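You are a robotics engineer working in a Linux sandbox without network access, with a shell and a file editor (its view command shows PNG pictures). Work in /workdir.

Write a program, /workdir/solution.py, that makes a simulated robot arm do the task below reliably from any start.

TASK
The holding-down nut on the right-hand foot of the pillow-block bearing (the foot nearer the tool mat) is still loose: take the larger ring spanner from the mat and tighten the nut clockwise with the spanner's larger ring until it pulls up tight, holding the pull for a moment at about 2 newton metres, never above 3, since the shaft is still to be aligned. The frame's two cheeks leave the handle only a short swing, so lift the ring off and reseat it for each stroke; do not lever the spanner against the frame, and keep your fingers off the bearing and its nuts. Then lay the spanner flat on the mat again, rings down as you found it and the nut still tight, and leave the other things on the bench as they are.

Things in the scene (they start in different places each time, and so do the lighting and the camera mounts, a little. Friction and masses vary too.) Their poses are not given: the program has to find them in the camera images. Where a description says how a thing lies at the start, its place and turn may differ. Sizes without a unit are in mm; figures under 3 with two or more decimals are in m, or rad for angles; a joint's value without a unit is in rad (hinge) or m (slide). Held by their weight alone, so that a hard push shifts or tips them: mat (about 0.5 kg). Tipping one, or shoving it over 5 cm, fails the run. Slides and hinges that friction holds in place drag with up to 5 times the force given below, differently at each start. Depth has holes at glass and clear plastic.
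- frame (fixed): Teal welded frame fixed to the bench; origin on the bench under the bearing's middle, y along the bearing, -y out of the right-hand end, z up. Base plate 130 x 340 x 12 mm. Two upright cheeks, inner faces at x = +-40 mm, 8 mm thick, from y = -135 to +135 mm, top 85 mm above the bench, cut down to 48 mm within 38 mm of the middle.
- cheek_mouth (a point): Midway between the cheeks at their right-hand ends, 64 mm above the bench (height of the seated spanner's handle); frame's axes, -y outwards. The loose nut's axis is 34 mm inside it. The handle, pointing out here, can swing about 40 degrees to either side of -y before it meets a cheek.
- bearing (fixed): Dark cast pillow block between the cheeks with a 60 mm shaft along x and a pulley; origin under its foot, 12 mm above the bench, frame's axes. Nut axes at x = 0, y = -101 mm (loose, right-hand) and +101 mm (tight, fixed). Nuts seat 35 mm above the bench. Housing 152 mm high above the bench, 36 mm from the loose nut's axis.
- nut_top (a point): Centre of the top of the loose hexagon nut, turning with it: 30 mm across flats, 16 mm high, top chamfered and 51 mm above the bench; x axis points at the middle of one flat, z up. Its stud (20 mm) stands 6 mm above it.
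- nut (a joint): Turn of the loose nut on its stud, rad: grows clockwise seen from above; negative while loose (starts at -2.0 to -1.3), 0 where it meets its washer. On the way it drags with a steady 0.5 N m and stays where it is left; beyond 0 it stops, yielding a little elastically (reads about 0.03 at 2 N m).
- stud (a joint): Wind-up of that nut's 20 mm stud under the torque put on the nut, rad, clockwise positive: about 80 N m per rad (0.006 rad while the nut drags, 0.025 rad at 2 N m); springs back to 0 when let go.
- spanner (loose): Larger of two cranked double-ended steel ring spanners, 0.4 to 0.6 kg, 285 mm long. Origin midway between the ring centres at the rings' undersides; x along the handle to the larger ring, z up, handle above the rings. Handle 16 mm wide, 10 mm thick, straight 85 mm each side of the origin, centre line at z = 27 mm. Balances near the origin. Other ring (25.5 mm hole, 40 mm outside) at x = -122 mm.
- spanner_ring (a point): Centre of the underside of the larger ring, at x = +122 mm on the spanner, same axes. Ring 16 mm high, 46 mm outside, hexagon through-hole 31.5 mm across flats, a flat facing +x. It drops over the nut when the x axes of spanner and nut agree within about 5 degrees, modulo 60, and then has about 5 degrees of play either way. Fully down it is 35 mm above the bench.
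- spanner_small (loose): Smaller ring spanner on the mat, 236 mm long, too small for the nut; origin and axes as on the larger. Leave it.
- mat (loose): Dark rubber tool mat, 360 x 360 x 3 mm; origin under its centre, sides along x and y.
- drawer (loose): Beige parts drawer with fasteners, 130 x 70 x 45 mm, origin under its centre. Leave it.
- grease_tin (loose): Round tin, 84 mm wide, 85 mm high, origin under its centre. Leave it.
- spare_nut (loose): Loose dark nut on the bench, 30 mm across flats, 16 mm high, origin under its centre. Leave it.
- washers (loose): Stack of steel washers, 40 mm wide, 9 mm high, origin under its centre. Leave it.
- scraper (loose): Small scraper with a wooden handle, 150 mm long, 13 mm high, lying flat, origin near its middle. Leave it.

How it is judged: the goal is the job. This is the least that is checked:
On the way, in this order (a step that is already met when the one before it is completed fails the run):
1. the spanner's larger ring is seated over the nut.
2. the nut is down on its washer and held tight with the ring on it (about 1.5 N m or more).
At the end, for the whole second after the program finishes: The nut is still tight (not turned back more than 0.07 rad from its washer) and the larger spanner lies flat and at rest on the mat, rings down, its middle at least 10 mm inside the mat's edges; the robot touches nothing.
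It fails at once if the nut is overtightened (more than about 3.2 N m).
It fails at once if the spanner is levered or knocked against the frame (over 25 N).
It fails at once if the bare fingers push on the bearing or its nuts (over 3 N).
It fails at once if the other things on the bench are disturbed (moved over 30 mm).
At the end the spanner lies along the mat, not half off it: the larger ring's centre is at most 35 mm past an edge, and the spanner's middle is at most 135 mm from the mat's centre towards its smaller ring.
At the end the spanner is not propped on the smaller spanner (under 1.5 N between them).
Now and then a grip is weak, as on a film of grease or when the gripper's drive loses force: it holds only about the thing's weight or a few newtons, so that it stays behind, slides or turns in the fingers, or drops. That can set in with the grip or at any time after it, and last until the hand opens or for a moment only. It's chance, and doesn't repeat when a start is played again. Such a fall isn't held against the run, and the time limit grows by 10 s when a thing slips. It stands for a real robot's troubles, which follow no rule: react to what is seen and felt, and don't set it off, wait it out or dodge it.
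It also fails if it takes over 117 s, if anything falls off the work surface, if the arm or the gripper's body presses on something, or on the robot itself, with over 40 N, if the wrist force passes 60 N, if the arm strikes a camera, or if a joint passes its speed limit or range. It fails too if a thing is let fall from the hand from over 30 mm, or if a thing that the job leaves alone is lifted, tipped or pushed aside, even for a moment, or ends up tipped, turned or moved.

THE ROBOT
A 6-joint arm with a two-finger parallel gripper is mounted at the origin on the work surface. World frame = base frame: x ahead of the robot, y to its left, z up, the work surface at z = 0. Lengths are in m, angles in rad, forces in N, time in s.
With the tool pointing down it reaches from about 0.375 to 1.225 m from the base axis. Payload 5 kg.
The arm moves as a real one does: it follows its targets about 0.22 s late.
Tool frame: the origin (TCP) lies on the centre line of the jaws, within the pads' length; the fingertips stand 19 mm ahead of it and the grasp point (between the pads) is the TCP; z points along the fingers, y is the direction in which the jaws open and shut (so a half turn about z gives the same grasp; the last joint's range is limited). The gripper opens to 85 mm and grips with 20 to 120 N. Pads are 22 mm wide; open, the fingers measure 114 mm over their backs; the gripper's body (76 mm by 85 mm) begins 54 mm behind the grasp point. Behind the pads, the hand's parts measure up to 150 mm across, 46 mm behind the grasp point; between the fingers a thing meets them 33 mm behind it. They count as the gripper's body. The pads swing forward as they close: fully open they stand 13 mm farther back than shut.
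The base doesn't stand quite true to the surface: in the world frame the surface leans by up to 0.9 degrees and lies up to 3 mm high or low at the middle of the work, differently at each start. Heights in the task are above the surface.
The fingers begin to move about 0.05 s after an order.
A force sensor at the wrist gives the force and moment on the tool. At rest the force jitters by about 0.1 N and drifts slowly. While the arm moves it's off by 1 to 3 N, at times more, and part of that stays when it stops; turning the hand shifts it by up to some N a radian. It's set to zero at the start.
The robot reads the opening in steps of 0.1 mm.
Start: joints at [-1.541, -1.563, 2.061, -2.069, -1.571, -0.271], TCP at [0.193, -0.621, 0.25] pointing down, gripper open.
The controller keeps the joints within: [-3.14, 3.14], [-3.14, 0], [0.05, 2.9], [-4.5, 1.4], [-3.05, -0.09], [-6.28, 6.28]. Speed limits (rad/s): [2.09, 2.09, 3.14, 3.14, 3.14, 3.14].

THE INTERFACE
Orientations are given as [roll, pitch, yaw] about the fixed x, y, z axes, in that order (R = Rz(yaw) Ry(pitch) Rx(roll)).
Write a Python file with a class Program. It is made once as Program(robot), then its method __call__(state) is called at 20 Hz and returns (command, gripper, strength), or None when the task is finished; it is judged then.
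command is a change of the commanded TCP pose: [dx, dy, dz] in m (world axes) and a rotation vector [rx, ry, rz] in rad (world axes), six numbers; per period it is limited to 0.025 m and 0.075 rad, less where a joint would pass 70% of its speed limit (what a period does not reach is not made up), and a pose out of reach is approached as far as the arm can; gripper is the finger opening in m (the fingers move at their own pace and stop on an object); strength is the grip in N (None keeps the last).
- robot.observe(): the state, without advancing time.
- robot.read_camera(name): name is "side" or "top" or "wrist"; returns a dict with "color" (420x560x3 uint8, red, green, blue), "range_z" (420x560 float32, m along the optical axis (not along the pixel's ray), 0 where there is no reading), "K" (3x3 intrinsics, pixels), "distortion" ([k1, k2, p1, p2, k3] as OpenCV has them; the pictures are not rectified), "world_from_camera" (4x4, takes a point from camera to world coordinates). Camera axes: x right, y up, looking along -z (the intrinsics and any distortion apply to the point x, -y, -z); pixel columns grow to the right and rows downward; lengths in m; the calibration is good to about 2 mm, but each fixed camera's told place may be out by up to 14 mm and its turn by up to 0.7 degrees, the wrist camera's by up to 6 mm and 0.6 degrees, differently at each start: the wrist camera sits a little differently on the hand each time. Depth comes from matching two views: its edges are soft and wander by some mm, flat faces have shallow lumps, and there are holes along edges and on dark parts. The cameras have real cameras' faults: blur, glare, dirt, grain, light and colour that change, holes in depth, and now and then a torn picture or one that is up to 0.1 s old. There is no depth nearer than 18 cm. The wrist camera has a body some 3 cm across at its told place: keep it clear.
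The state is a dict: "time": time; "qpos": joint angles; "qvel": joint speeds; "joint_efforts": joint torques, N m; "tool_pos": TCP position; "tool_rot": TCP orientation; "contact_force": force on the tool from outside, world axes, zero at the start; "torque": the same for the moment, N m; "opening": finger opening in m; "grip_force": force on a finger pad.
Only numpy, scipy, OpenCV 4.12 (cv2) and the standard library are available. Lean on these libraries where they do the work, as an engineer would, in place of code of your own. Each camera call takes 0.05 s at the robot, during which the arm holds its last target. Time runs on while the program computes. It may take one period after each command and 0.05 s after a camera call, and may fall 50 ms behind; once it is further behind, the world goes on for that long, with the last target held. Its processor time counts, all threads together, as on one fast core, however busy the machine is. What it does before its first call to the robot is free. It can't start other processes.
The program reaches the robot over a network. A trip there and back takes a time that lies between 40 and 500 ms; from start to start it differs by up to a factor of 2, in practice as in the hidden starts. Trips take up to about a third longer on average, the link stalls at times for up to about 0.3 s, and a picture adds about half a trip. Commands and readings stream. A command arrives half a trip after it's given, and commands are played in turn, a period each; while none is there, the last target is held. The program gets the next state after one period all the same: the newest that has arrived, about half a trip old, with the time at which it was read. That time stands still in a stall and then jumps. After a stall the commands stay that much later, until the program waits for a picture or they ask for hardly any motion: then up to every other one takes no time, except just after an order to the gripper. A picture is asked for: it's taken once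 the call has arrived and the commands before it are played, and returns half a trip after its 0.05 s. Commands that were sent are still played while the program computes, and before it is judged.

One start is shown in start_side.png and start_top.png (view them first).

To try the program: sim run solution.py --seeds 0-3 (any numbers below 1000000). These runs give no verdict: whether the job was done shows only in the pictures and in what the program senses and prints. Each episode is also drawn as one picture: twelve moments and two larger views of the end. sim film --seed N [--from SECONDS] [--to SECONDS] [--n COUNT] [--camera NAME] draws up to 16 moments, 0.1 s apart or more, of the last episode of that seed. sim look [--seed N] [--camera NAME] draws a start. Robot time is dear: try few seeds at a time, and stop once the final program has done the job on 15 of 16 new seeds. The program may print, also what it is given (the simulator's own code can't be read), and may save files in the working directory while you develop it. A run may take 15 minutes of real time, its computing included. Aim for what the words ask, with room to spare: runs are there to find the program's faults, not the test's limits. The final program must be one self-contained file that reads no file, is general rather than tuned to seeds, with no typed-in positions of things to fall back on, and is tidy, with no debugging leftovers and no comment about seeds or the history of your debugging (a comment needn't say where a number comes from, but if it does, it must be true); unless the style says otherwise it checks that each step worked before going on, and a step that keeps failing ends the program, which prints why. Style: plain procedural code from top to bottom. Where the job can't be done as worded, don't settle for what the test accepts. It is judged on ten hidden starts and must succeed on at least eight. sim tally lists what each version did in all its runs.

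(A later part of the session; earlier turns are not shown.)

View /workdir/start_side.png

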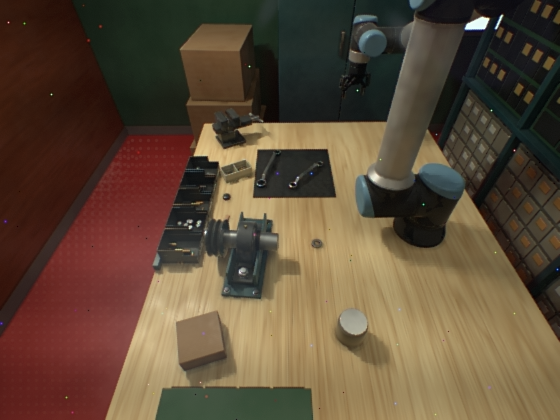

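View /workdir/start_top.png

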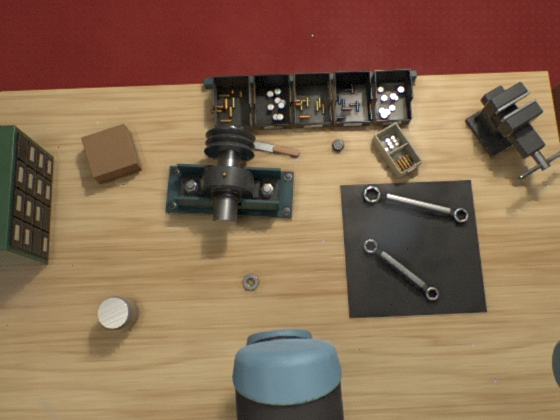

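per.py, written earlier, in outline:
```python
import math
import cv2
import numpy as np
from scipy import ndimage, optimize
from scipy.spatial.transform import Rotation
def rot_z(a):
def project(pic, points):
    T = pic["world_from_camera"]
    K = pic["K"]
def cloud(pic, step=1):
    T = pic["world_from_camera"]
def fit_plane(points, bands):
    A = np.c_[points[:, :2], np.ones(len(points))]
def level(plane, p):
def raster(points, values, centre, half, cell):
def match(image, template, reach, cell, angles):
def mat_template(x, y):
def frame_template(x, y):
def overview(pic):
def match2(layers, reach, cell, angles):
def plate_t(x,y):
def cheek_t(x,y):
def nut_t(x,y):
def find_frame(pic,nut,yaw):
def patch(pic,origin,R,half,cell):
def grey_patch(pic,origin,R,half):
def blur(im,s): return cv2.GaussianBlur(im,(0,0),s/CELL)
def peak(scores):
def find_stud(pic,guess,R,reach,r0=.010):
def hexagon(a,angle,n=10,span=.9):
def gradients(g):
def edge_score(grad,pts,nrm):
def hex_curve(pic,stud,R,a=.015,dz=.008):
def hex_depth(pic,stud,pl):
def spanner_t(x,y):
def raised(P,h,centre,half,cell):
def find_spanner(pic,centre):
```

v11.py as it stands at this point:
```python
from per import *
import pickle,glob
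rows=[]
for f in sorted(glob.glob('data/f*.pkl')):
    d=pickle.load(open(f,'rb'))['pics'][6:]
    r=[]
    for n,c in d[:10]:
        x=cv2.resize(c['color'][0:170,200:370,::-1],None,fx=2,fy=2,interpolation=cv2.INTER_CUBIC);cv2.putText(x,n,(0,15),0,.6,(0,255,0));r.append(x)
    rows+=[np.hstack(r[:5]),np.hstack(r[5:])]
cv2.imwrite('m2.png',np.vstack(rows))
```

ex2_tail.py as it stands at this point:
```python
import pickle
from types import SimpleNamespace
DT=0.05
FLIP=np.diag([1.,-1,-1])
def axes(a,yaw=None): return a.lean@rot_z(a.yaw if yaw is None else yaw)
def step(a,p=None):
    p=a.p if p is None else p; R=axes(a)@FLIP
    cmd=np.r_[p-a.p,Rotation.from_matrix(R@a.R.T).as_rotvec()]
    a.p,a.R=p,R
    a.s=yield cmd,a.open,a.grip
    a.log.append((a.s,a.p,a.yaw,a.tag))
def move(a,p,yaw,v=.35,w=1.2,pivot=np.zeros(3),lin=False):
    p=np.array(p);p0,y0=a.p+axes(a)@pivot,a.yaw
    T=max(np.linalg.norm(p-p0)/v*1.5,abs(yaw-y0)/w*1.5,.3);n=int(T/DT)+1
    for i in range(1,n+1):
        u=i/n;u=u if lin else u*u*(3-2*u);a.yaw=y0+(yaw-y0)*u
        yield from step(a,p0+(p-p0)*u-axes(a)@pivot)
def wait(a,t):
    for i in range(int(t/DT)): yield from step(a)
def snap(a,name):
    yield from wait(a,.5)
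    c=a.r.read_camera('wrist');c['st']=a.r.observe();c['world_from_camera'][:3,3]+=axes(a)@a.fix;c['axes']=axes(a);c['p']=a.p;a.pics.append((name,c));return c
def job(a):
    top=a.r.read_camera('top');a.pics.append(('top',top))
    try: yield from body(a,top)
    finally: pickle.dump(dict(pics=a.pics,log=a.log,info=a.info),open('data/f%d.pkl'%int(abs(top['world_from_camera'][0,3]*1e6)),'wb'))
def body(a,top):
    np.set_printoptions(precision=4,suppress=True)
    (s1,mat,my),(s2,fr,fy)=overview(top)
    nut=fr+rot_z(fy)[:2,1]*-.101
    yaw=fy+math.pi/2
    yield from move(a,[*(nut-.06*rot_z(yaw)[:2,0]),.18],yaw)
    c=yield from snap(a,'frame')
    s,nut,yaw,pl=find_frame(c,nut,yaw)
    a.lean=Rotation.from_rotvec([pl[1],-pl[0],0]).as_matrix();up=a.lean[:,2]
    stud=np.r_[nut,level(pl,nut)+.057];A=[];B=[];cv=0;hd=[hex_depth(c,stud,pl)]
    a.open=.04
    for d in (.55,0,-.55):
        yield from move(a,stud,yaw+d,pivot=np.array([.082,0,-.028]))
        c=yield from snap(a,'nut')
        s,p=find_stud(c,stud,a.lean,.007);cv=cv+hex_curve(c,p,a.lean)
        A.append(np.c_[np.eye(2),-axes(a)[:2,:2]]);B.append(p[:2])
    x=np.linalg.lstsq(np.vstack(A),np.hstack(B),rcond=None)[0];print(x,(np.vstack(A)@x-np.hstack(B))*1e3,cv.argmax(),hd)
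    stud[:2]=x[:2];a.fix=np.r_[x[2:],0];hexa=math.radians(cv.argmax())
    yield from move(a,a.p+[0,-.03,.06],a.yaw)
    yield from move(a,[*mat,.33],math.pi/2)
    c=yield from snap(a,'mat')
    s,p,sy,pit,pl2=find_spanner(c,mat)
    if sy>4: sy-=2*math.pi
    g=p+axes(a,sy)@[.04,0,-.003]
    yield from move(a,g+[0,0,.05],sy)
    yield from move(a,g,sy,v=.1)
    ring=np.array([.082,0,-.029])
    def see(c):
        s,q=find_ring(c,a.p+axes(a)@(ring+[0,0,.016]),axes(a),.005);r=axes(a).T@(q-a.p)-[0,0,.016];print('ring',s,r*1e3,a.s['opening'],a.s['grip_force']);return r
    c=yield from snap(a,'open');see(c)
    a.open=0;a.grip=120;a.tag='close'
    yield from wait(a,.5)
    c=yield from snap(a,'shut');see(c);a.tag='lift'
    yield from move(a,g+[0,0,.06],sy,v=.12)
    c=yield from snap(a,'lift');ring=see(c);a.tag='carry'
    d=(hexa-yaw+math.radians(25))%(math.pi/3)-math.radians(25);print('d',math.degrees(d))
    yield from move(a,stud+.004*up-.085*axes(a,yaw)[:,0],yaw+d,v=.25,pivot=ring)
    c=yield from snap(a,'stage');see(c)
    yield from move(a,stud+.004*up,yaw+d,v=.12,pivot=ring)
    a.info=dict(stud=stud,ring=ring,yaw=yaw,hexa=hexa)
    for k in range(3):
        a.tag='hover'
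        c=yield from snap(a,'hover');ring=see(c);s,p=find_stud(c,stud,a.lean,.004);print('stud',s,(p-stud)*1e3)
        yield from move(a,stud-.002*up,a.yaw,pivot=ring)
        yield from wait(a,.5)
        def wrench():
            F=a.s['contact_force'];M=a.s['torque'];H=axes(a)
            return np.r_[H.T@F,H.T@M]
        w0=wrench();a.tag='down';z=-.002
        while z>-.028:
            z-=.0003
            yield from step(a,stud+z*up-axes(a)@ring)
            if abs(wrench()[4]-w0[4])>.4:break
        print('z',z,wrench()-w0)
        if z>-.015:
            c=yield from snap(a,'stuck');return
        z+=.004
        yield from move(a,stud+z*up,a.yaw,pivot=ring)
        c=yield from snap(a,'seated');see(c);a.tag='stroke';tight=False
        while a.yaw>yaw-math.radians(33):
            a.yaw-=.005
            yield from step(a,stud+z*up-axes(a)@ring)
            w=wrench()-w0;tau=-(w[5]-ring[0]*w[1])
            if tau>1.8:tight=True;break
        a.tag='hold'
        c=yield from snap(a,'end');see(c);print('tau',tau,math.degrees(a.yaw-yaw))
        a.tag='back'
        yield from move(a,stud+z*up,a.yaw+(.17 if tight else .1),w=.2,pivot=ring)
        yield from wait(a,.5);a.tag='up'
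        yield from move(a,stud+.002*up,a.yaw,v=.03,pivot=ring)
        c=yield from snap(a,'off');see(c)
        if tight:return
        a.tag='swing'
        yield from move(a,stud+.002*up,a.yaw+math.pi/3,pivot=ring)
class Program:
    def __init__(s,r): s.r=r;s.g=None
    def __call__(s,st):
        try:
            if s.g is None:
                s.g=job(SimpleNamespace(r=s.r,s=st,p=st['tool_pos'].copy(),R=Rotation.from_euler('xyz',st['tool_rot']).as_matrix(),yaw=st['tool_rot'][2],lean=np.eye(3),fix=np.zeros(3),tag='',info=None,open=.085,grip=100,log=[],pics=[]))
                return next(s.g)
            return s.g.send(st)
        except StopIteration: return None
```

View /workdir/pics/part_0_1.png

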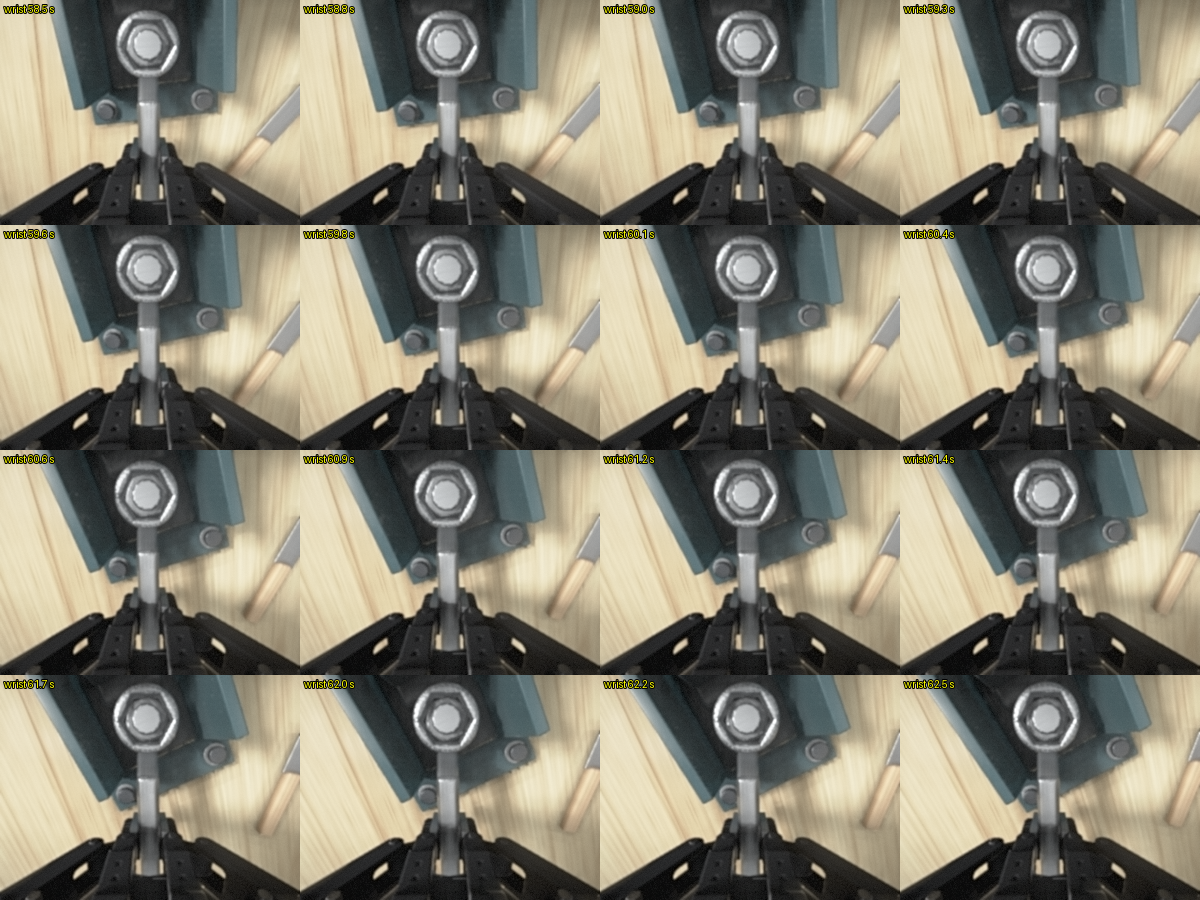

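```bash
cd /workdir; cat >> per.py <<'E'

def ring_model(at=.01575,ab=.01575,ro=.023,zo=.014,zt=.016):
    tp,tn=hexagon(at,0,8,.8);bp,bn=hexagon(ab,0,8,.8)
    an=np.radians(np.arange(-147,148,3));cn=np.c_[np.cos(an),np.sin(an)]
    z=lambda p,h:np.c_[p,np.full(len(p),h)]
    return np.vstack([z(tp,zt),z(bp,0),z(ro*cn,zo)]),z(np.vstack([tn,bn,cn]),0)
def image_gradients(pic):
    g=cv2.GaussianBlur(np.log(pic['color'].astype(np.float32).mean(2)+20),(0,0),.8)
    gy,gx=np.gradient(g);m=np.hypot(gx,gy)+.025
    return gx/m,gy/m
def ring_scores(pic,grad,at,R,model,shifts=np.zeros((1,1,2))):
    pts,nrm=model;uv=project(pic,at+pts@R.T);t=project(pic,at+(pts+1e-3*np.cross(nrm,[0,0,1]))@R.T)-uv
    t/=np.linalg.norm(t,axis=1)[:,None]
    q=(uv+shifts).astype(np.float32)
    gx,gy=[cv2.remap(g,q,None,cv2.INTER_LINEAR) for g in grad]
    return abs(gx*t[:,1]-gy*t[:,0])-abs(gx*t[:,0]+gy*t[:,1])
def find_ring3(pic,guess,R,model=ring_model()):
    grad=image_gradients(pic);g=np.arange(-14,15);sh=np.stack(np.meshgrid(g,g),-1).reshape(-1,1,2)
    best=(-1,)
    for dz in np.arange(-.006,.0061,.002):
        at=guess+dz*R[:,2];s=ring_scores(pic,grad,at,R,model,sh).mean(1);k=s.argmax()
        if s[k]>best[0]:best=(s[k],at,sh[k,0])
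    s,at,d=best
    uv=project(pic,at+np.array([[0,0,.01],[.001,0,.01],[0,.001,.01]])@R.T)
    at=at+R[:,:2]@np.linalg.solve((uv[1:]-uv[0]).T,d)*.001
    r=optimize.minimize(lambda x:-ring_scores(pic,grad,at+R@x*.001,R,model).mean(),np.zeros(3),method='Nelder-Mead',options=dict(initial_simplex=np.vstack([np.zeros(3),np.diag([.3,.3,1])]),xatol=.03,fatol=1e-3))
    return -r.fun,at+R@r.x*.001
E
cat > v12.py <<'E'
from per import *
import pickle,glob,time
np.set_printoptions(precision=2,suppress=True,linewidth=170)
rows=[]
for f in sorted(glob.glob('data/f*.pkl')):
    d=pickle.load(open(f,'rb'))['pics'][6:];r=[]
    for n,c in d:
        R=c['axes'];t=time.process_time();s,q=find_ring3(c,c['p']+R@[.083,0,-.029],R);t=time.process_time()-t
        g=image_gradients(c);sc=ring_scores(c,g,q,R,ring_model())[0]
        ds=np.arange(-.0012,.00121,.0002)
        bt=ds[np.argmax([ring_scores(c,g,q,R,ring_model(at=.01575+e))[0,:48].mean() for e in ds])]
        bb=ds[np.argmax([ring_scores(c,g,q,R,ring_model(ab=.01575+e))[0,48:96].mean() for e in ds])]
        bo=ds[np.argmax([ring_scores(c,g,q,R,ring_model(ro=.023+e))[0,96:].mean() for e in ds])]
        print('%7s %.2f'%(n,s),R.T@(q-c['p'])*1e3,np.array([sc[:48].mean(),sc[48:96].mean(),sc[96:].mean()]),np.array([bt,bb,bo])*1e3,'%.3f'%t)
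        x=cv2.resize(c['color'][0:170,200:370,::-1],None,fx=2.5,fy=2.5,interpolation=cv2.INTER_CUBIC)
        for u in project(c,q+ring_model()[0]@R.T): cv2.circle(x,tuple(np.round((u-[200,0]+.5)*2.5-.5).astype(int)),1,(0,255,0),-1)
        r.append(x)
    rows+=[np.hstack(r[1:5]),np.hstack(r[5:9])]
cv2.imwrite('m2.png',np.vstack(rows))
E
python3 v12.py
```

View /workdir/m2.png

```text
   open 0.64 [ 83.29   0.6  -31.41] [0.53 0.46 0.77] [ 1.   0.4 -0.2] 0.091
   shut 0.64 [ 83.22   0.54 -31.54] [0.54 0.44 0.78] [ 1.   0.6 -0.2] 0.083
   lift 0.47 [ 84.05   0.92 -31.83] [0.35 0.28 0.63] [ 1.2  0.2 -0.2] 0.083
  stage 0.63 [ 83.45   1.17 -31.48] [0.47 0.66 0.69] [1.2 0.4 0. ] 0.075
  hover 0.66 [ 83.82   1.07 -32.43] [0.38 0.8  0.73] [ 1.2  0.4 -0.2] 0.079
 seated 0.57 [ 83.89   0.07 -33.09] [0.46 0.42 0.69] [-1.  -0.2  0. ] 0.082
    end 0.53 [ 83.07   0.09 -32.12] [0.37 0.34 0.7 ] [1.2 0.6 0. ] 0.079
    off 0.64 [ 83.49   0.86 -32.25] [0.37 0.77 0.72] [-0.8  0.4 -0.2] 0.084
  hover 0.65 [ 84.01   0.99 -32.25] [0.4  0.77 0.71] [ 1.2  0.4 -0.2] 0.080
 seated 0.55 [ 83.17   0.98 -27.39] [0.62 0.42 0.58] [0.  1.2 0. ] 0.083
    end 0.55 [ 84.44   1.17 -24.77] [0.35 0.51 0.67] [-0.8  1.2  0. ] 0.085
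    off 0.65 [ 84.31   1.07 -29.6 ] [0.39 0.73 0.73] [-0.8  0.4  0. ] 0.086
  hover 0.63 [ 84.76   0.95 -29.56] [0.38 0.73 0.71] [-0.8  0.4 -0.2] 0.084
 seated 0.54 [ 84.1   -0.32 -23.38] [0.51 0.4  0.62] [-0.8 -0.6  0. ] 0.079
    end 0.56 [ 84.82  -1.16 -22.38] [0.45 0.42 0.68] [-0.6  1.2  0. ] 0.082
    off 0.63 [ 85.01   0.81 -26.86] [0.42 0.64 0.72] [-0.8  0.4  0. ] 0.080
   open 0.70 [ 83.33   0.51 -24.18] [0.64 0.56 0.79] [ 0.8  0.4 -0.2] 0.077
   shut 0.70 [ 83.11   0.17 -24.38] [0.61 0.56 0.81] [ 0.8  0.4 -0.2] 0.076
   lift 0.63 [ 84.02   1.1  -25.2 ] [0.5  0.5  0.76] [ 1.2  0.2 -0.2] 0.079
  stage 0.57 [ 83.82   0.84 -24.81] [0.34 0.6  0.67] [1.  0.4 0. ] 0.071
  hover 0.71 [ 83.99   1.13 -24.88] [0.42 0.75 0.83] [ 1.   0.4 -0.2] 0.083
 seated 0.62 [ 83.82   0.47 -26.35] [0.3  0.57 0.8 ] [1.2 0.2 0.2] 0.082
    end 0.59 [ 84.58   1.5  -25.8 ] [0.4  0.43 0.76] [1.  0.4 0. ] 0.070
    off 0.68 [ 83.67   1.07 -25.6 ] [0.36 0.71 0.82] [1.  0.4 0. ] 0.067
  hover 0.71 [ 84.16   1.01 -24.8 ] [0.43 0.76 0.83] [ 1.   0.4 -0.2] 0.068
 seated 0.63 [ 84.2    1.56 -26.71] [0.53 0.44 0.77] [1.2 0.6 0. ] 0.072
    end 0.63 [ 84.     0.98 -19.4 ] [0.42 0.48 0.8 ] [ 0.8  0.2 -0.2] 0.063
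    off 0.66 [ 83.58   1.12 -25.07] [0.35 0.69 0.81] [ 1.   0.4 -0.2] 0.076
  hover 0.71 [ 84.17   0.97 -24.91] [0.42 0.75 0.83] [ 1.   0.4 -0.2] 0.081
 seated 0.45 [ 87.09  -0.64 -22.3 ] [0.41 0.31 0.53] [0.  0.8 0. ] 0.082
    end 0.46 [ 85.3    3.12 -23.34] [0.45 0.37 0.51] [0. 0. 0.] 0.074
    off 0.54 [ 86.28   1.38 -22.74] [0.43 0.44 0.64] [ 0.6  0.8 -0.2] 0.081
```

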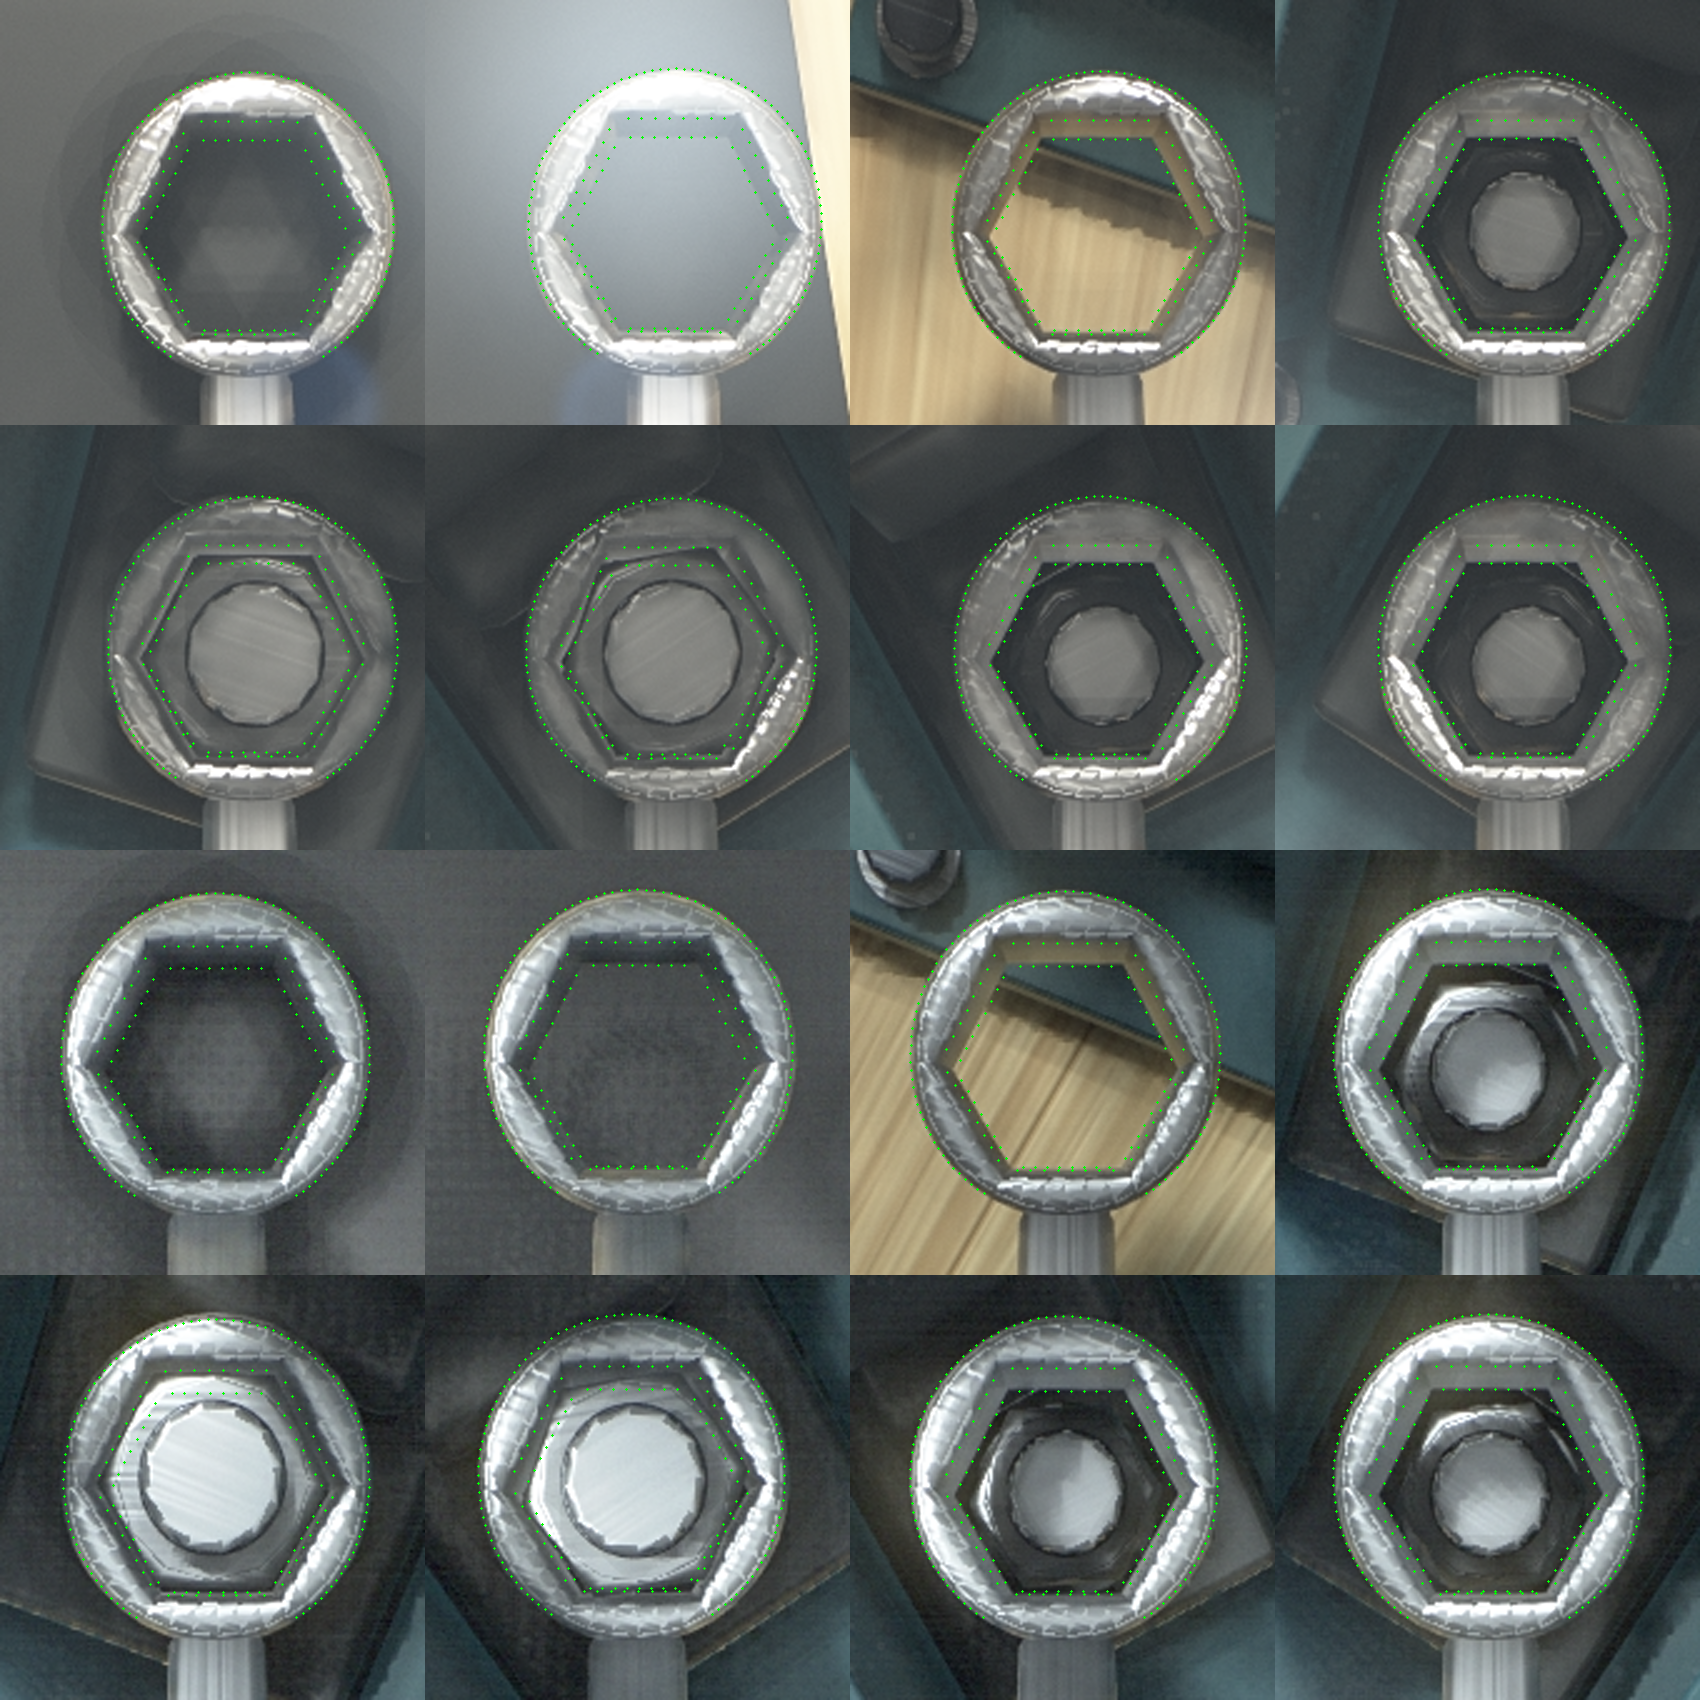

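```bash
cd /workdir; sed -i 's/def ring_model(at=.01575,ab=.01575,ro=.023/def ring_model(at=.0167,ab=.0159,ro=.0228/; s/z(bp,0)/z(bp,.0015)/' per.py; python3 - <<'E'
s=open('ex2_tail.py').read()
s=s.replace("return a.lean@rot_z(a.yaw if yaw is None else yaw)","return a.lean@rot_z(a.yaw if yaw is None else yaw)@Rotation.from_rotvec([a.roll,a.pitch,0]).as_matrix()").replace("lean=np.eye(3),","lean=np.eye(3),roll=0,pitch=0,")
i=s.index("    yield from move(a,g+[0,0,.05],sy)");j=s.index("class Program")
s=s[:i]+'''    ring=np.array([.082,0,-.029])
    def see(c,guess):
        s,q=find_ring3(c,a.p+axes(a)@guess,axes(a));r=axes(a).T@(q-a.p);print('ring',a.tag,round(s,2),r*1e3);return r
    yield from move(a,g+[0,0,.035],sy)
    c=yield from snap(a,'pre');r=see(c,ring-[0,0,.035]);g=a.p+axes(a)@(r-ring)
    yield from move(a,g,sy,v=.1)
    yield from wait(a,.4)
    a.open=0;a.grip=120;a.tag='close'
    yield from wait(a,.7);a.tag='lift'
    yield from move(a,g+[0,0,.06],sy,v=.12);a.tag='carry'
    d=(hexa-yaw+math.radians(25))%(math.pi/3)-math.radians(25);print('d',math.degrees(d))
    yield from move(a,stud+.004*up-.085*axes(a,yaw)[:,0],yaw+d,v=.25,pivot=ring)
    yield from move(a,stud+.004*up,yaw+d,v=.12,pivot=ring)
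    a.info=dict(stud=stud,ring=ring,yaw=yaw,hexa=hexa)
    def wrench():
        F=a.s['contact_force'];M=a.s['torque'];H=Rotation.from_euler('xyz',a.s['tool_rot']).as_matrix()@FLIP
        return np.r_[H.T@F,H.T@M]
    def torque():
        w=wrench()-w0;return w[5]-ring[0]*w[3]/.29
    for k in range(3):
        a.tag='hover'
        c=yield from snap(a,'hover');ring=see(c,ring);s,p=find_stud(c,stud,a.lean,.004);print('stud',s,(p-stud)*1e3)
        yield from move(a,stud-.002*up,a.yaw,pivot=ring)
        yield from wait(a,.5)
        w0=wrench();a.tag='down';z=-.002
        while z>-.03:
            z-=.0005
            yield from step(a,stud+z*up-axes(a)@ring)
            if wrench()[2]-w0[2]>5 and z<-.018:break
        z+=.004
        yield from move(a,stud+z*up,a.yaw,pivot=ring)
        c=yield from snap(a,'seated');see(c,ring);a.tag='stroke';tight=False;print('z',z,wrench()-w0)
        o=SimpleNamespace(z=z,x=0,t=0)
        def drive(dyaw,pre=4,kroll=.04,ky=0):
            a.yaw+=dyaw;w=wrench()-w0
            o.t+=.15*(torque()-o.t)
            o.z+=np.clip(.00002*(w[2]-pre),-.0001,.0001)
            fx=-(w[4]+ring[0]*w[2])/.29
            o.x+=np.clip(.000005*fx,-.00005,.00005)
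            a.roll+=np.clip(kroll*o.t-a.roll,-.005,.005)
            yield from step(a,stud+o.z*up-axes(a)@(ring-[o.x,ky*o.t,0]))
        while a.yaw>yaw-math.radians(33):
            yield from drive(-.008)
            if torque()>1.45:tight=True;break
        print('tau',torque(),math.degrees(a.yaw-yaw),o)
        if tight:
            for pre,kr,ky in ((4,.04,0),(4,0,0),(4,0,.002),(10,0,0),(4,.08,0)):
                a.tag='rel'
                while torque()>.4: yield from drive(.008,pre,kr,ky)
                for i in range(20): yield from drive(0,pre,kr,ky)
                a.tag='%g %g %g'%(pre,kr,ky);y0=a.yaw
                while torque()<2.1 and y0-a.yaw<.3 and a.yaw>yaw-.68: yield from drive(-.004,pre,kr,ky)
                for i in range(10): yield from drive(0,pre,kr,ky)
                c=yield from snap(a,a.tag);see(c,ring);print(a.tag,torque(),y0-a.yaw,wrench()-w0,o)
            return
        a.tag='back'
        for i in range(12): yield from drive(.01,kroll=0)
        a.roll=0
        yield from wait(a,.3);a.tag='up'
        yield from move(a,stud+.002*up,a.yaw,v=.04,pivot=ring)
        a.tag='swing'
        yield from move(a,stud+.002*up,a.yaw+math.pi/3,pivot=ring)
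'''+s[j:]
open('ex3_tail.py','w').write(s)
E
cat per.py ex3_tail.py > ex3.py; sim run ex3.py --seeds 1;  python3 plot.py data/f252898.pkl 22 120
cat > v11.py <<'E'
from per import *
import pickle,sys
d=pickle.load(open(sys.argv[1],'rb'))['pics'][6:];r=[]
for n,c in d:
    x=cv2.resize(c['color'][0:280,200:370,::-1],None,fx=2,fy=2,interpolation=cv2.INTER_CUBIC);cv2.putText(x,n,(0,15),0,.6,(0,255,0));r.append(x)
while len(r)%5:r.append(x*0)
cv2.imwrite('m2.png',np.vstack([np.hstack(r[i:i+5]) for i in range(0,len(r),5)]))
E
python3 v11.py data/f252898.pkl
```

View /workdir/m.png

View /workdir/m2.png

```text
seed 1: ran (76.59 s, 0.82 s of it while the program computed)
  peaks (forces smoothed over 0.04 s; joint_speed as a share of its limit): {'wrist_N': 22.57, 'joint_speed': 0.35}
  printed:
    [ 0.6078  0.1467  0.0023 -0.0042] [ 0.026  -0.006  -0.0449  0.0247  0.019  -0.0187] 1 [(np.float64(57.92914261546141), np.float64(0.1020149375556563))]
    0.6843017339706421 0.8213717937469482 0.6767632961273193
    z 0.03439157246349627 -0.002382731921813857 -0.7777282417215228 -0.0009356503855383902
    ring  0.81 [ 83.5166   0.0818 -60.2475]
    d 20.499999999999993
    ring hover 0.78 [ 83.7449   0.8273 -25.1756]
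    stud 0.6543489694595337 [-0.0111  0.0211  0.0001]
    ring down 0.68 [ 83.7856   0.9353 -24.6445]
    z -0.019000000000000017 [-0.0049  0.5495  4.4519  0.1272 -0.196   0.0337]
    tau 1.1932338150336625 -33.12884962424512 namespace(z=np.float64(-0.018775253552582163), x=np.float64(-0.00019138100251188115), t=np.float64(1.1913998471655185))
    ring hover 0.78 [ 83.8896   0.758  -25.1904]
    stud 0.8471875190734863 [-0.1202  0.3266  0.0006]
    ring down 0.67 [ 83.6734   0.8837 -23.5279]
    z -0.019500000000000017 [-1.149   0.6282  5.3345  0.1785 -0.1507  0.1257]
    tau 1.530945125021545 -19.42383947081567 namespace(z=np.float64(-0.01903383662403993), x=np.float64(1.4895295222641598e-05), t=np.float64(1.2679994070366523))
    ring 4 0.04 0 0.67 [ 83.2557   1.9602 -23.7008]
    4 0.04 0 2.458034101447139 0.2200000000000002 [ 0.5289 -7.2024  4.4949 -3.7603 -0.5665  1.3703] namespace(z=np.float64(-0.019042228698677697), x=np.float64(7.785225123176484e-05), t=np.float64(2.226284886913005))
    ring 4 0 0 0.66 [ 83.4152   1.2733 -23.5137]
    4 0 0 1.722508294187954 0.19200000000000017 [-6.6488 -4.7649  9.0378 -2.4277  1.053   1.0202] namespace(z=np.float64(-0.019141285859289463), x=np.float64(7.487709673582898e-05), t=np.float64(2.210338123105862))
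    ring 4 0 0.002 0.68 [ 82.8736  -2.526  -19.4122]
    4 0 0.002 1.4591873110887594 0.17600000000000016 [-10.1607 -12.9332  10.7254  -4.8167   1.5489   0.0658] namespace(z=np.float64(-0.01917351657394144), x=np.float64(0.00015339220246470933), t=np.float64(2.0353472126330514))
    ring 10 0 0 0.64 [ 83.4213   1.1428 -20.7963]
    10 0 0 2.4433753976586816 0.19200000000000017 [ 0.1562 -9.5062  9.2938 -3.8143 -0.8072  1.34  ] namespace(z=np.float64(-0.021242054337184613), x=np.float64(-0.0003992171271589769), t=np.float64(2.156031114932686))
    ring 4 0.08 0 0.66 [ 83.4158   2.2527 -24.1201]
    4 0.08 0 2.487295906361324 0.2120000000000002 [ 0.6581 -3.1704  5.68   -3.3175 -0.5011  1.5276] namespace(z=np.float64(-0.018467430594422737), x=np.float64(2.007997466558676e-05), t=np.float64(2.2812864134779005))
seed 1 drawn, picture: /workdir/pics/film_37_1.png
1 run
```

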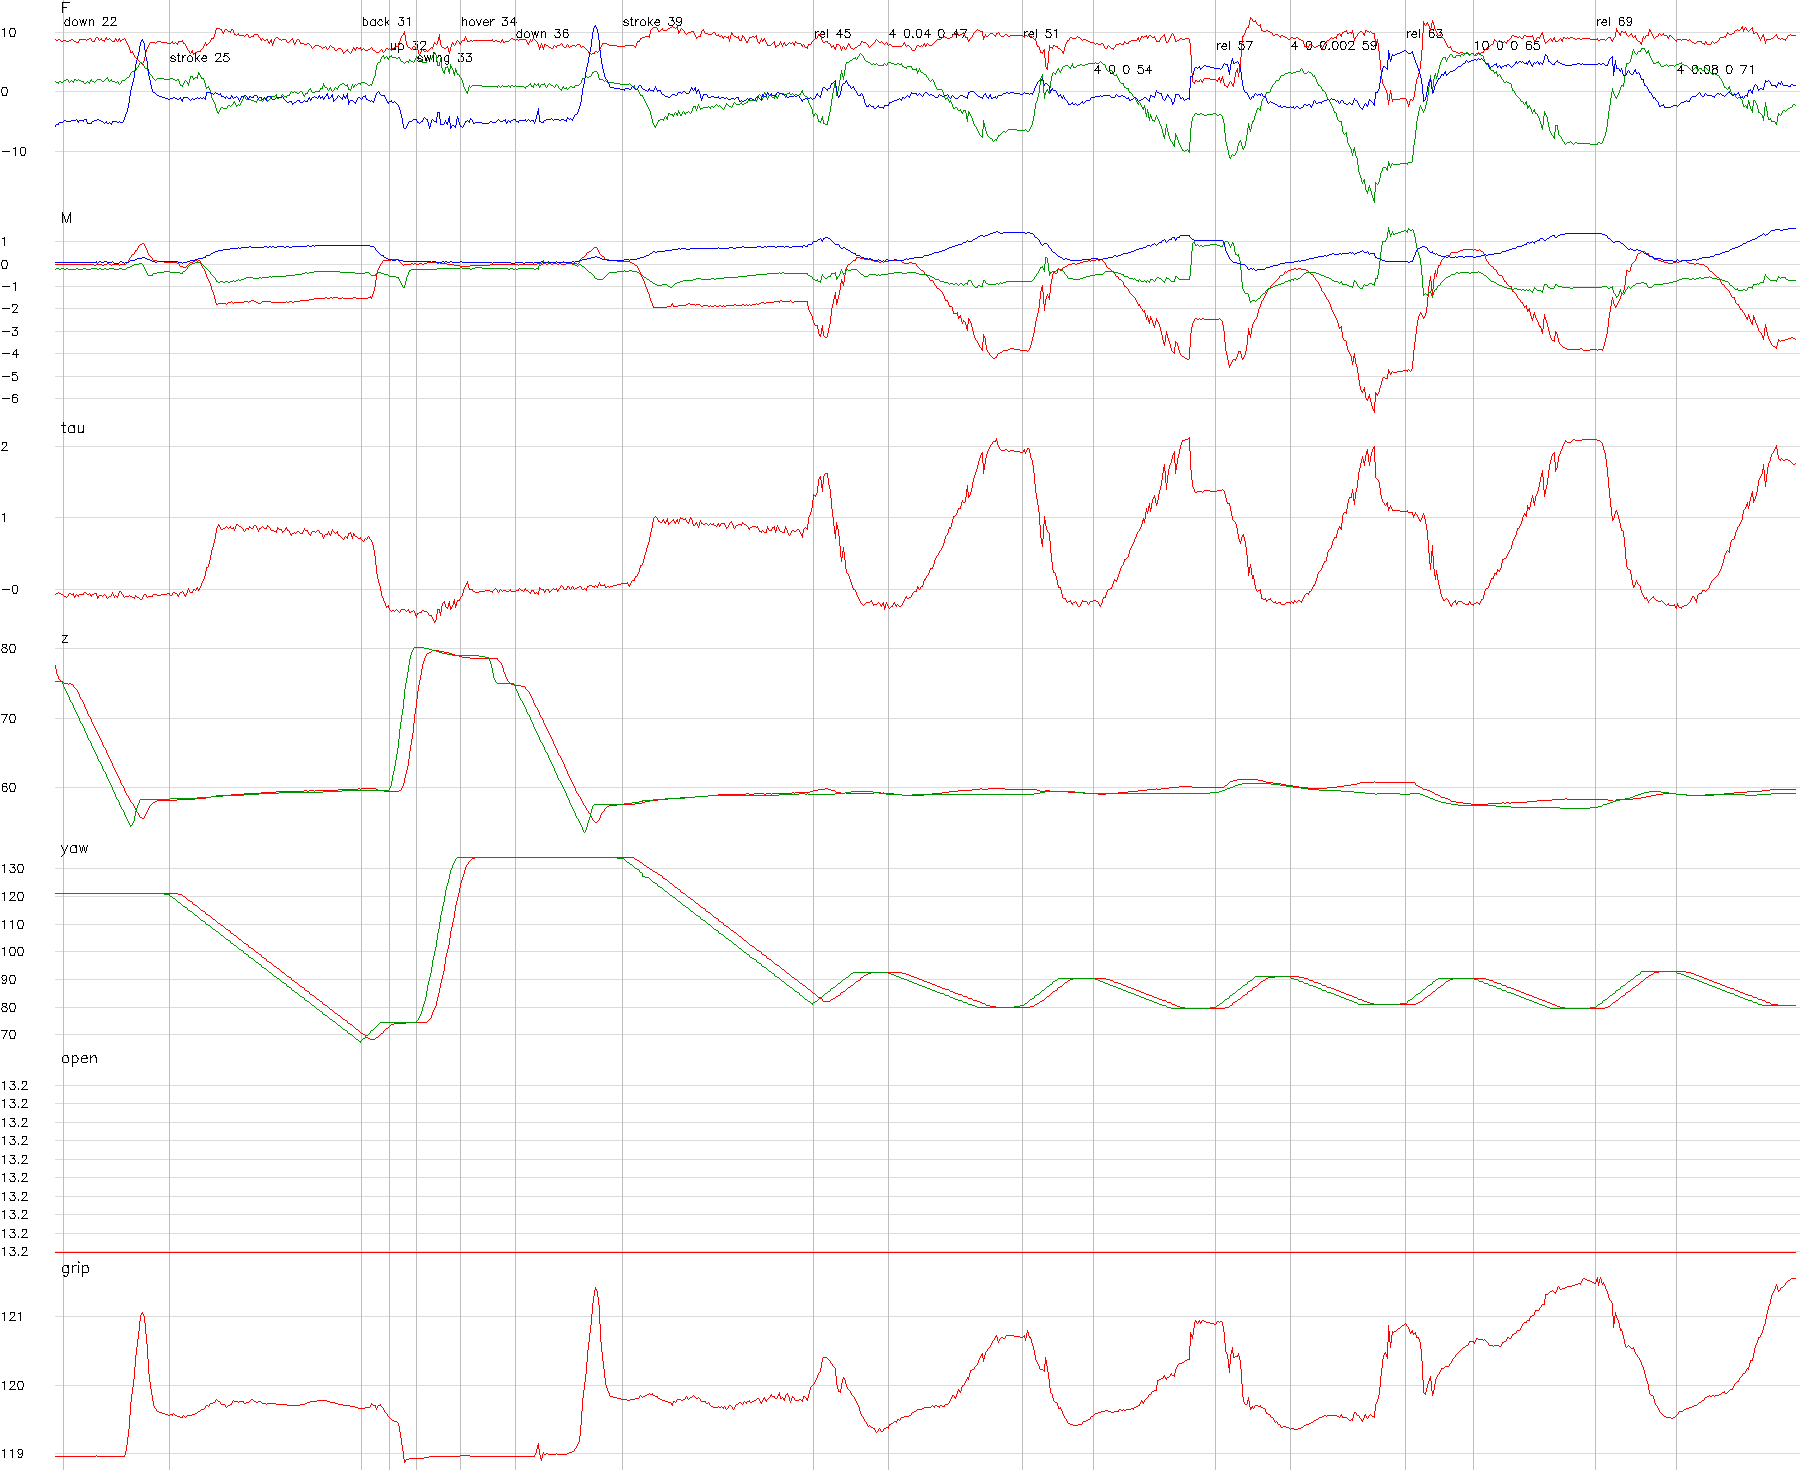

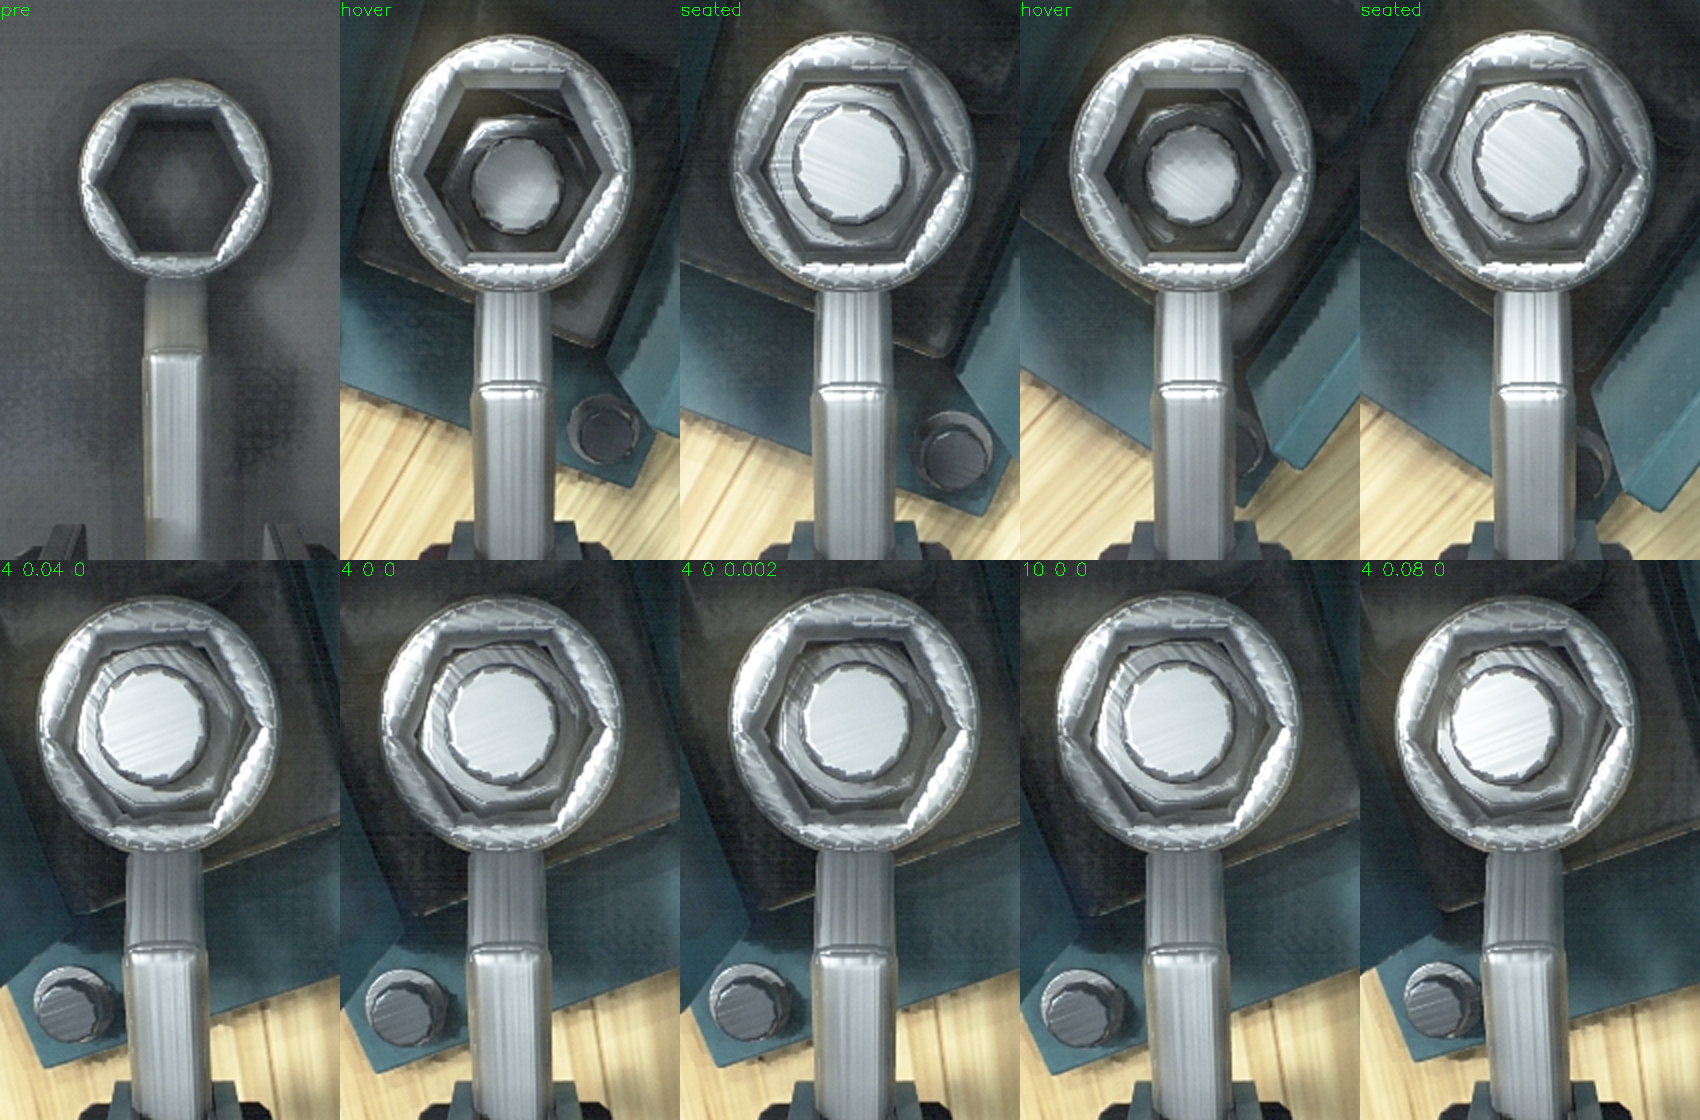

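```bash
cd /workdir; python3 v12.py | cut -c1-70 | awk 'NR<=9||NR>16'; cat > v13.py <<'E'
from per import *
import pickle,glob
np.set_printoptions(precision=2,suppress=True,linewidth=170)
def zs(c,p):
    cam=c['world_from_camera'][:3,3];ray=(cam-p)/(cam-p)[2];dz=np.arange(-.010,.0101,.001)
    s=np.array([find_stud(c,p+z*ray,np.eye(3),.001)[0] for z in dz]);w=np.maximum(s-(s.max()-.15),0);return (w@dz)/w.sum()*1e3
for f in sorted(glob.glob('data/e*.pkl')):
    d=pickle.load(open(f,'rb'))['pics'];(s1,mat,my),(s2,fr,fy)=overview(d[0][1])
    s,n2,a,pl=find_frame(d[2][1],fr+rot_z(fy)[:2,1]*-.101,fy+np.pi/2);o=np.r_[n2,level(pl,n2)+.057];out=[];dd=[]
    for n,c in d[2:]:
        s,p=find_stud(c,o,np.eye(3),.007);out.append(zs(c,p));P,_=cloud(c);m=np.hypot(*(P[:,:2]-p[:2]).T)<.005;dd.append((np.median(P[m,2])-o[2])*1e3 if m.any() else 0)
    print(f,np.array(out),np.array(dd))
for f in sorted(glob.glob('data/f*.pkl')):
    D=pickle.load(open(f,'rb'));o=D['info']['stud']
    print(f,[(n,round(zs(c,find_stud(c,o,np.eye(3),.007)[1]),1)) for n,c in D['pics'] if n in('nut','hover','seated')])
    L=D['log'];S=[l[0] for l in L];R=Rotation.from_euler('xyz',[s['tool_rot'] for s in S]).as_matrix()@np.diag([1,-1,-1])
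    M=np.einsum('nji,nj->in',R,[s['torque'] for s in S]);tags=[l[3] for l in L];i=tags.index('stroke');j=tags.index('down')
    tau=M[2]-.083*M[0]/.3;tau-=tau[j];yaw=np.array([s['tool_rot'][2] for s in S])
    print(np.degrees(yaw[i]-yaw[i+10:i+50:2]));print(tau[i+10:i+50:2])
    i=tags.index('back');print(np.degrees(yaw[i:i+30:2]-yaw[i:i+30].min()));print(tau[i:i+30:2])
E
python3 v13.py
```

```text
   open 0.72 [ 83.25   0.7  -31.04] [0.76 0.56 0.79] [ 1.   0.2 -0.2] 
   shut 0.72 [ 83.12   0.58 -31.2 ] [0.76 0.55 0.79] [ 1.   0.4 -0.2] 
   lift 0.56 [ 83.74   1.07 -31.02] [0.61 0.37 0.62] [ 1.   0.  -0.2] 
  stage 0.70 [ 83.3    1.17 -29.96] [0.67 0.75 0.69] [ 1.   0.  -0.2] 
  hover 0.72 [ 83.54   1.07 -31.15] [0.55 0.86 0.73] [ 1.   0.  -0.4] 
 seated 0.61 [ 83.54   0.39 -30.12] [0.6  0.49 0.68] [ 1.2  0.  -0.4] 
    end 0.60 [ 83.05   0.26 -30.44] [0.56 0.45 0.68] [ 1.2  0.2 -0.4] 
    off 0.68 [ 83.23   0.78 -32.26] [0.4  0.83 0.75] [-1.   0.2 -0.2] 
  hover 0.70 [ 83.65   1.07 -31.27] [0.49 0.84 0.73] [-1.   0.2 -0.4] 
    pre 0.40 [ 80.23  -3.68 -36.63] [0.4  0.47 0.36] [ 0.2  0.4 -0.2] 
  hover 0.78 [ 83.76   0.83 -25.23] [0.6  0.82 0.85] [ 1.   0.2 -0.2] 
 seated 0.68 [ 83.78   0.93 -24.7 ] [0.7  0.45 0.79] [ 1.  -1.2 -0.2] 
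  hover 0.78 [ 83.89   0.76 -25.22] [0.62 0.8  0.84] [ 1.   0.2 -0.2] 
 seated 0.67 [ 83.67   0.9  -23.44] [0.7  0.39 0.8 ] [ 0.8  0.2 -0.2] 
4 0.04 0 0.67 [ 83.25   1.95 -23.82] [0.67 0.39 0.8 ] [ 1.   1.2 -0.2]
  4 0 0 0.66 [ 83.39   1.29 -23.47] [0.67 0.4  0.78] [ 1.   0.2 -0.2] 
4 0 0.002 0.68 [ 82.85  -2.51 -19.35] [0.71 0.39 0.8 ] [ 0.8  1.2 -0.2
 10 0 0 0.64 [ 83.41   1.16 -20.74] [0.66 0.35 0.78] [ 0.8  1.2 -0.2] 
4 0.08 0 0.66 [ 83.39   2.26 -24.05] [0.64 0.35 0.82] [ 1.   1.2 -0.2]
data/e237163.pkl [ 2.11  2.11  0.74 -0.17] [-0.18 -0.6   0.   -0.6 ]
data/e247916.pkl [-2.53 -3.31 -2.55 -2.77] [-0.04 -0.58  0.   -0.56]
data/e252898.pkl [1.57 1.44 1.7  2.16] [0.79 1.27 0.   1.3 ]
data/e266497.pkl [-1.15 -2.31 -1.59 -0.71] [ 0.06 -0.19  0.   -0.07]
data/f237163.pkl [('nut', np.float64(0.4)), ('nut', np.float64(0.0)), ('nut', np.float64(0.1)), ('hover', np.float64(3.3)), ('seated', np.float64(-0.4)), ('hover', np.float64(2.6)), ('seated', np.float64(1.1)), ('hover', np.float64(2.7)), ('seated', np.float64(1.3))]
[ 0.99  1.47  2.08  2.64  3.18  3.65  4.24  4.8   5.32  5.94  6.52  7.09  7.66  8.23  8.75  9.37  9.89 10.46 11.03 11.61]
[0.03 0.02 0.02 0.03 0.04 0.04 0.05 0.06 0.06 0.07 0.13 0.24 0.37 0.52 0.64 0.8  0.96 0.98 0.97 0.98]
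[0.01 0.   0.   0.06 0.32 0.97 1.76 2.68 3.79 4.67 5.29 5.54 5.66 5.71 5.72]
[1.   1.   0.99 0.95 0.75 0.4  0.25 0.11 0.03 0.01 0.02 0.   0.01 0.01 0.  ]
data/f252898.pkl [('nut', np.float64(1.6)), ('nut', np.float64(1.5)), ('nut', np.float64(1.6)), ('hover', np.float64(6.1)), ('seated', np.float64(1.6)), ('hover', np.float64(4.5)), ('seated', np.float64(1.6))]
[ 1.57  2.42  3.32  4.23  5.14  6.05  6.97  7.88  8.79  9.7  10.62 11.53 12.45 13.37 14.28 15.2  16.11 17.03 17.95 18.86]
[0.02 0.04 0.06 0.08 0.14 0.2  0.33 0.51 0.7  0.93 1.02 1.03 1.06 1.07 1.07 1.1  1.12 1.13 1.14 1.14]
[2.28 1.36 0.44 0.   0.38 1.2  2.22 3.31 4.44 5.31 5.74 5.91 5.98 6.01 6.02]
[1.18 1.17 1.16 1.13 0.87 0.5  0.33 0.18 0.11 0.08 0.05 0.05 0.07 0.05 0.06]
```

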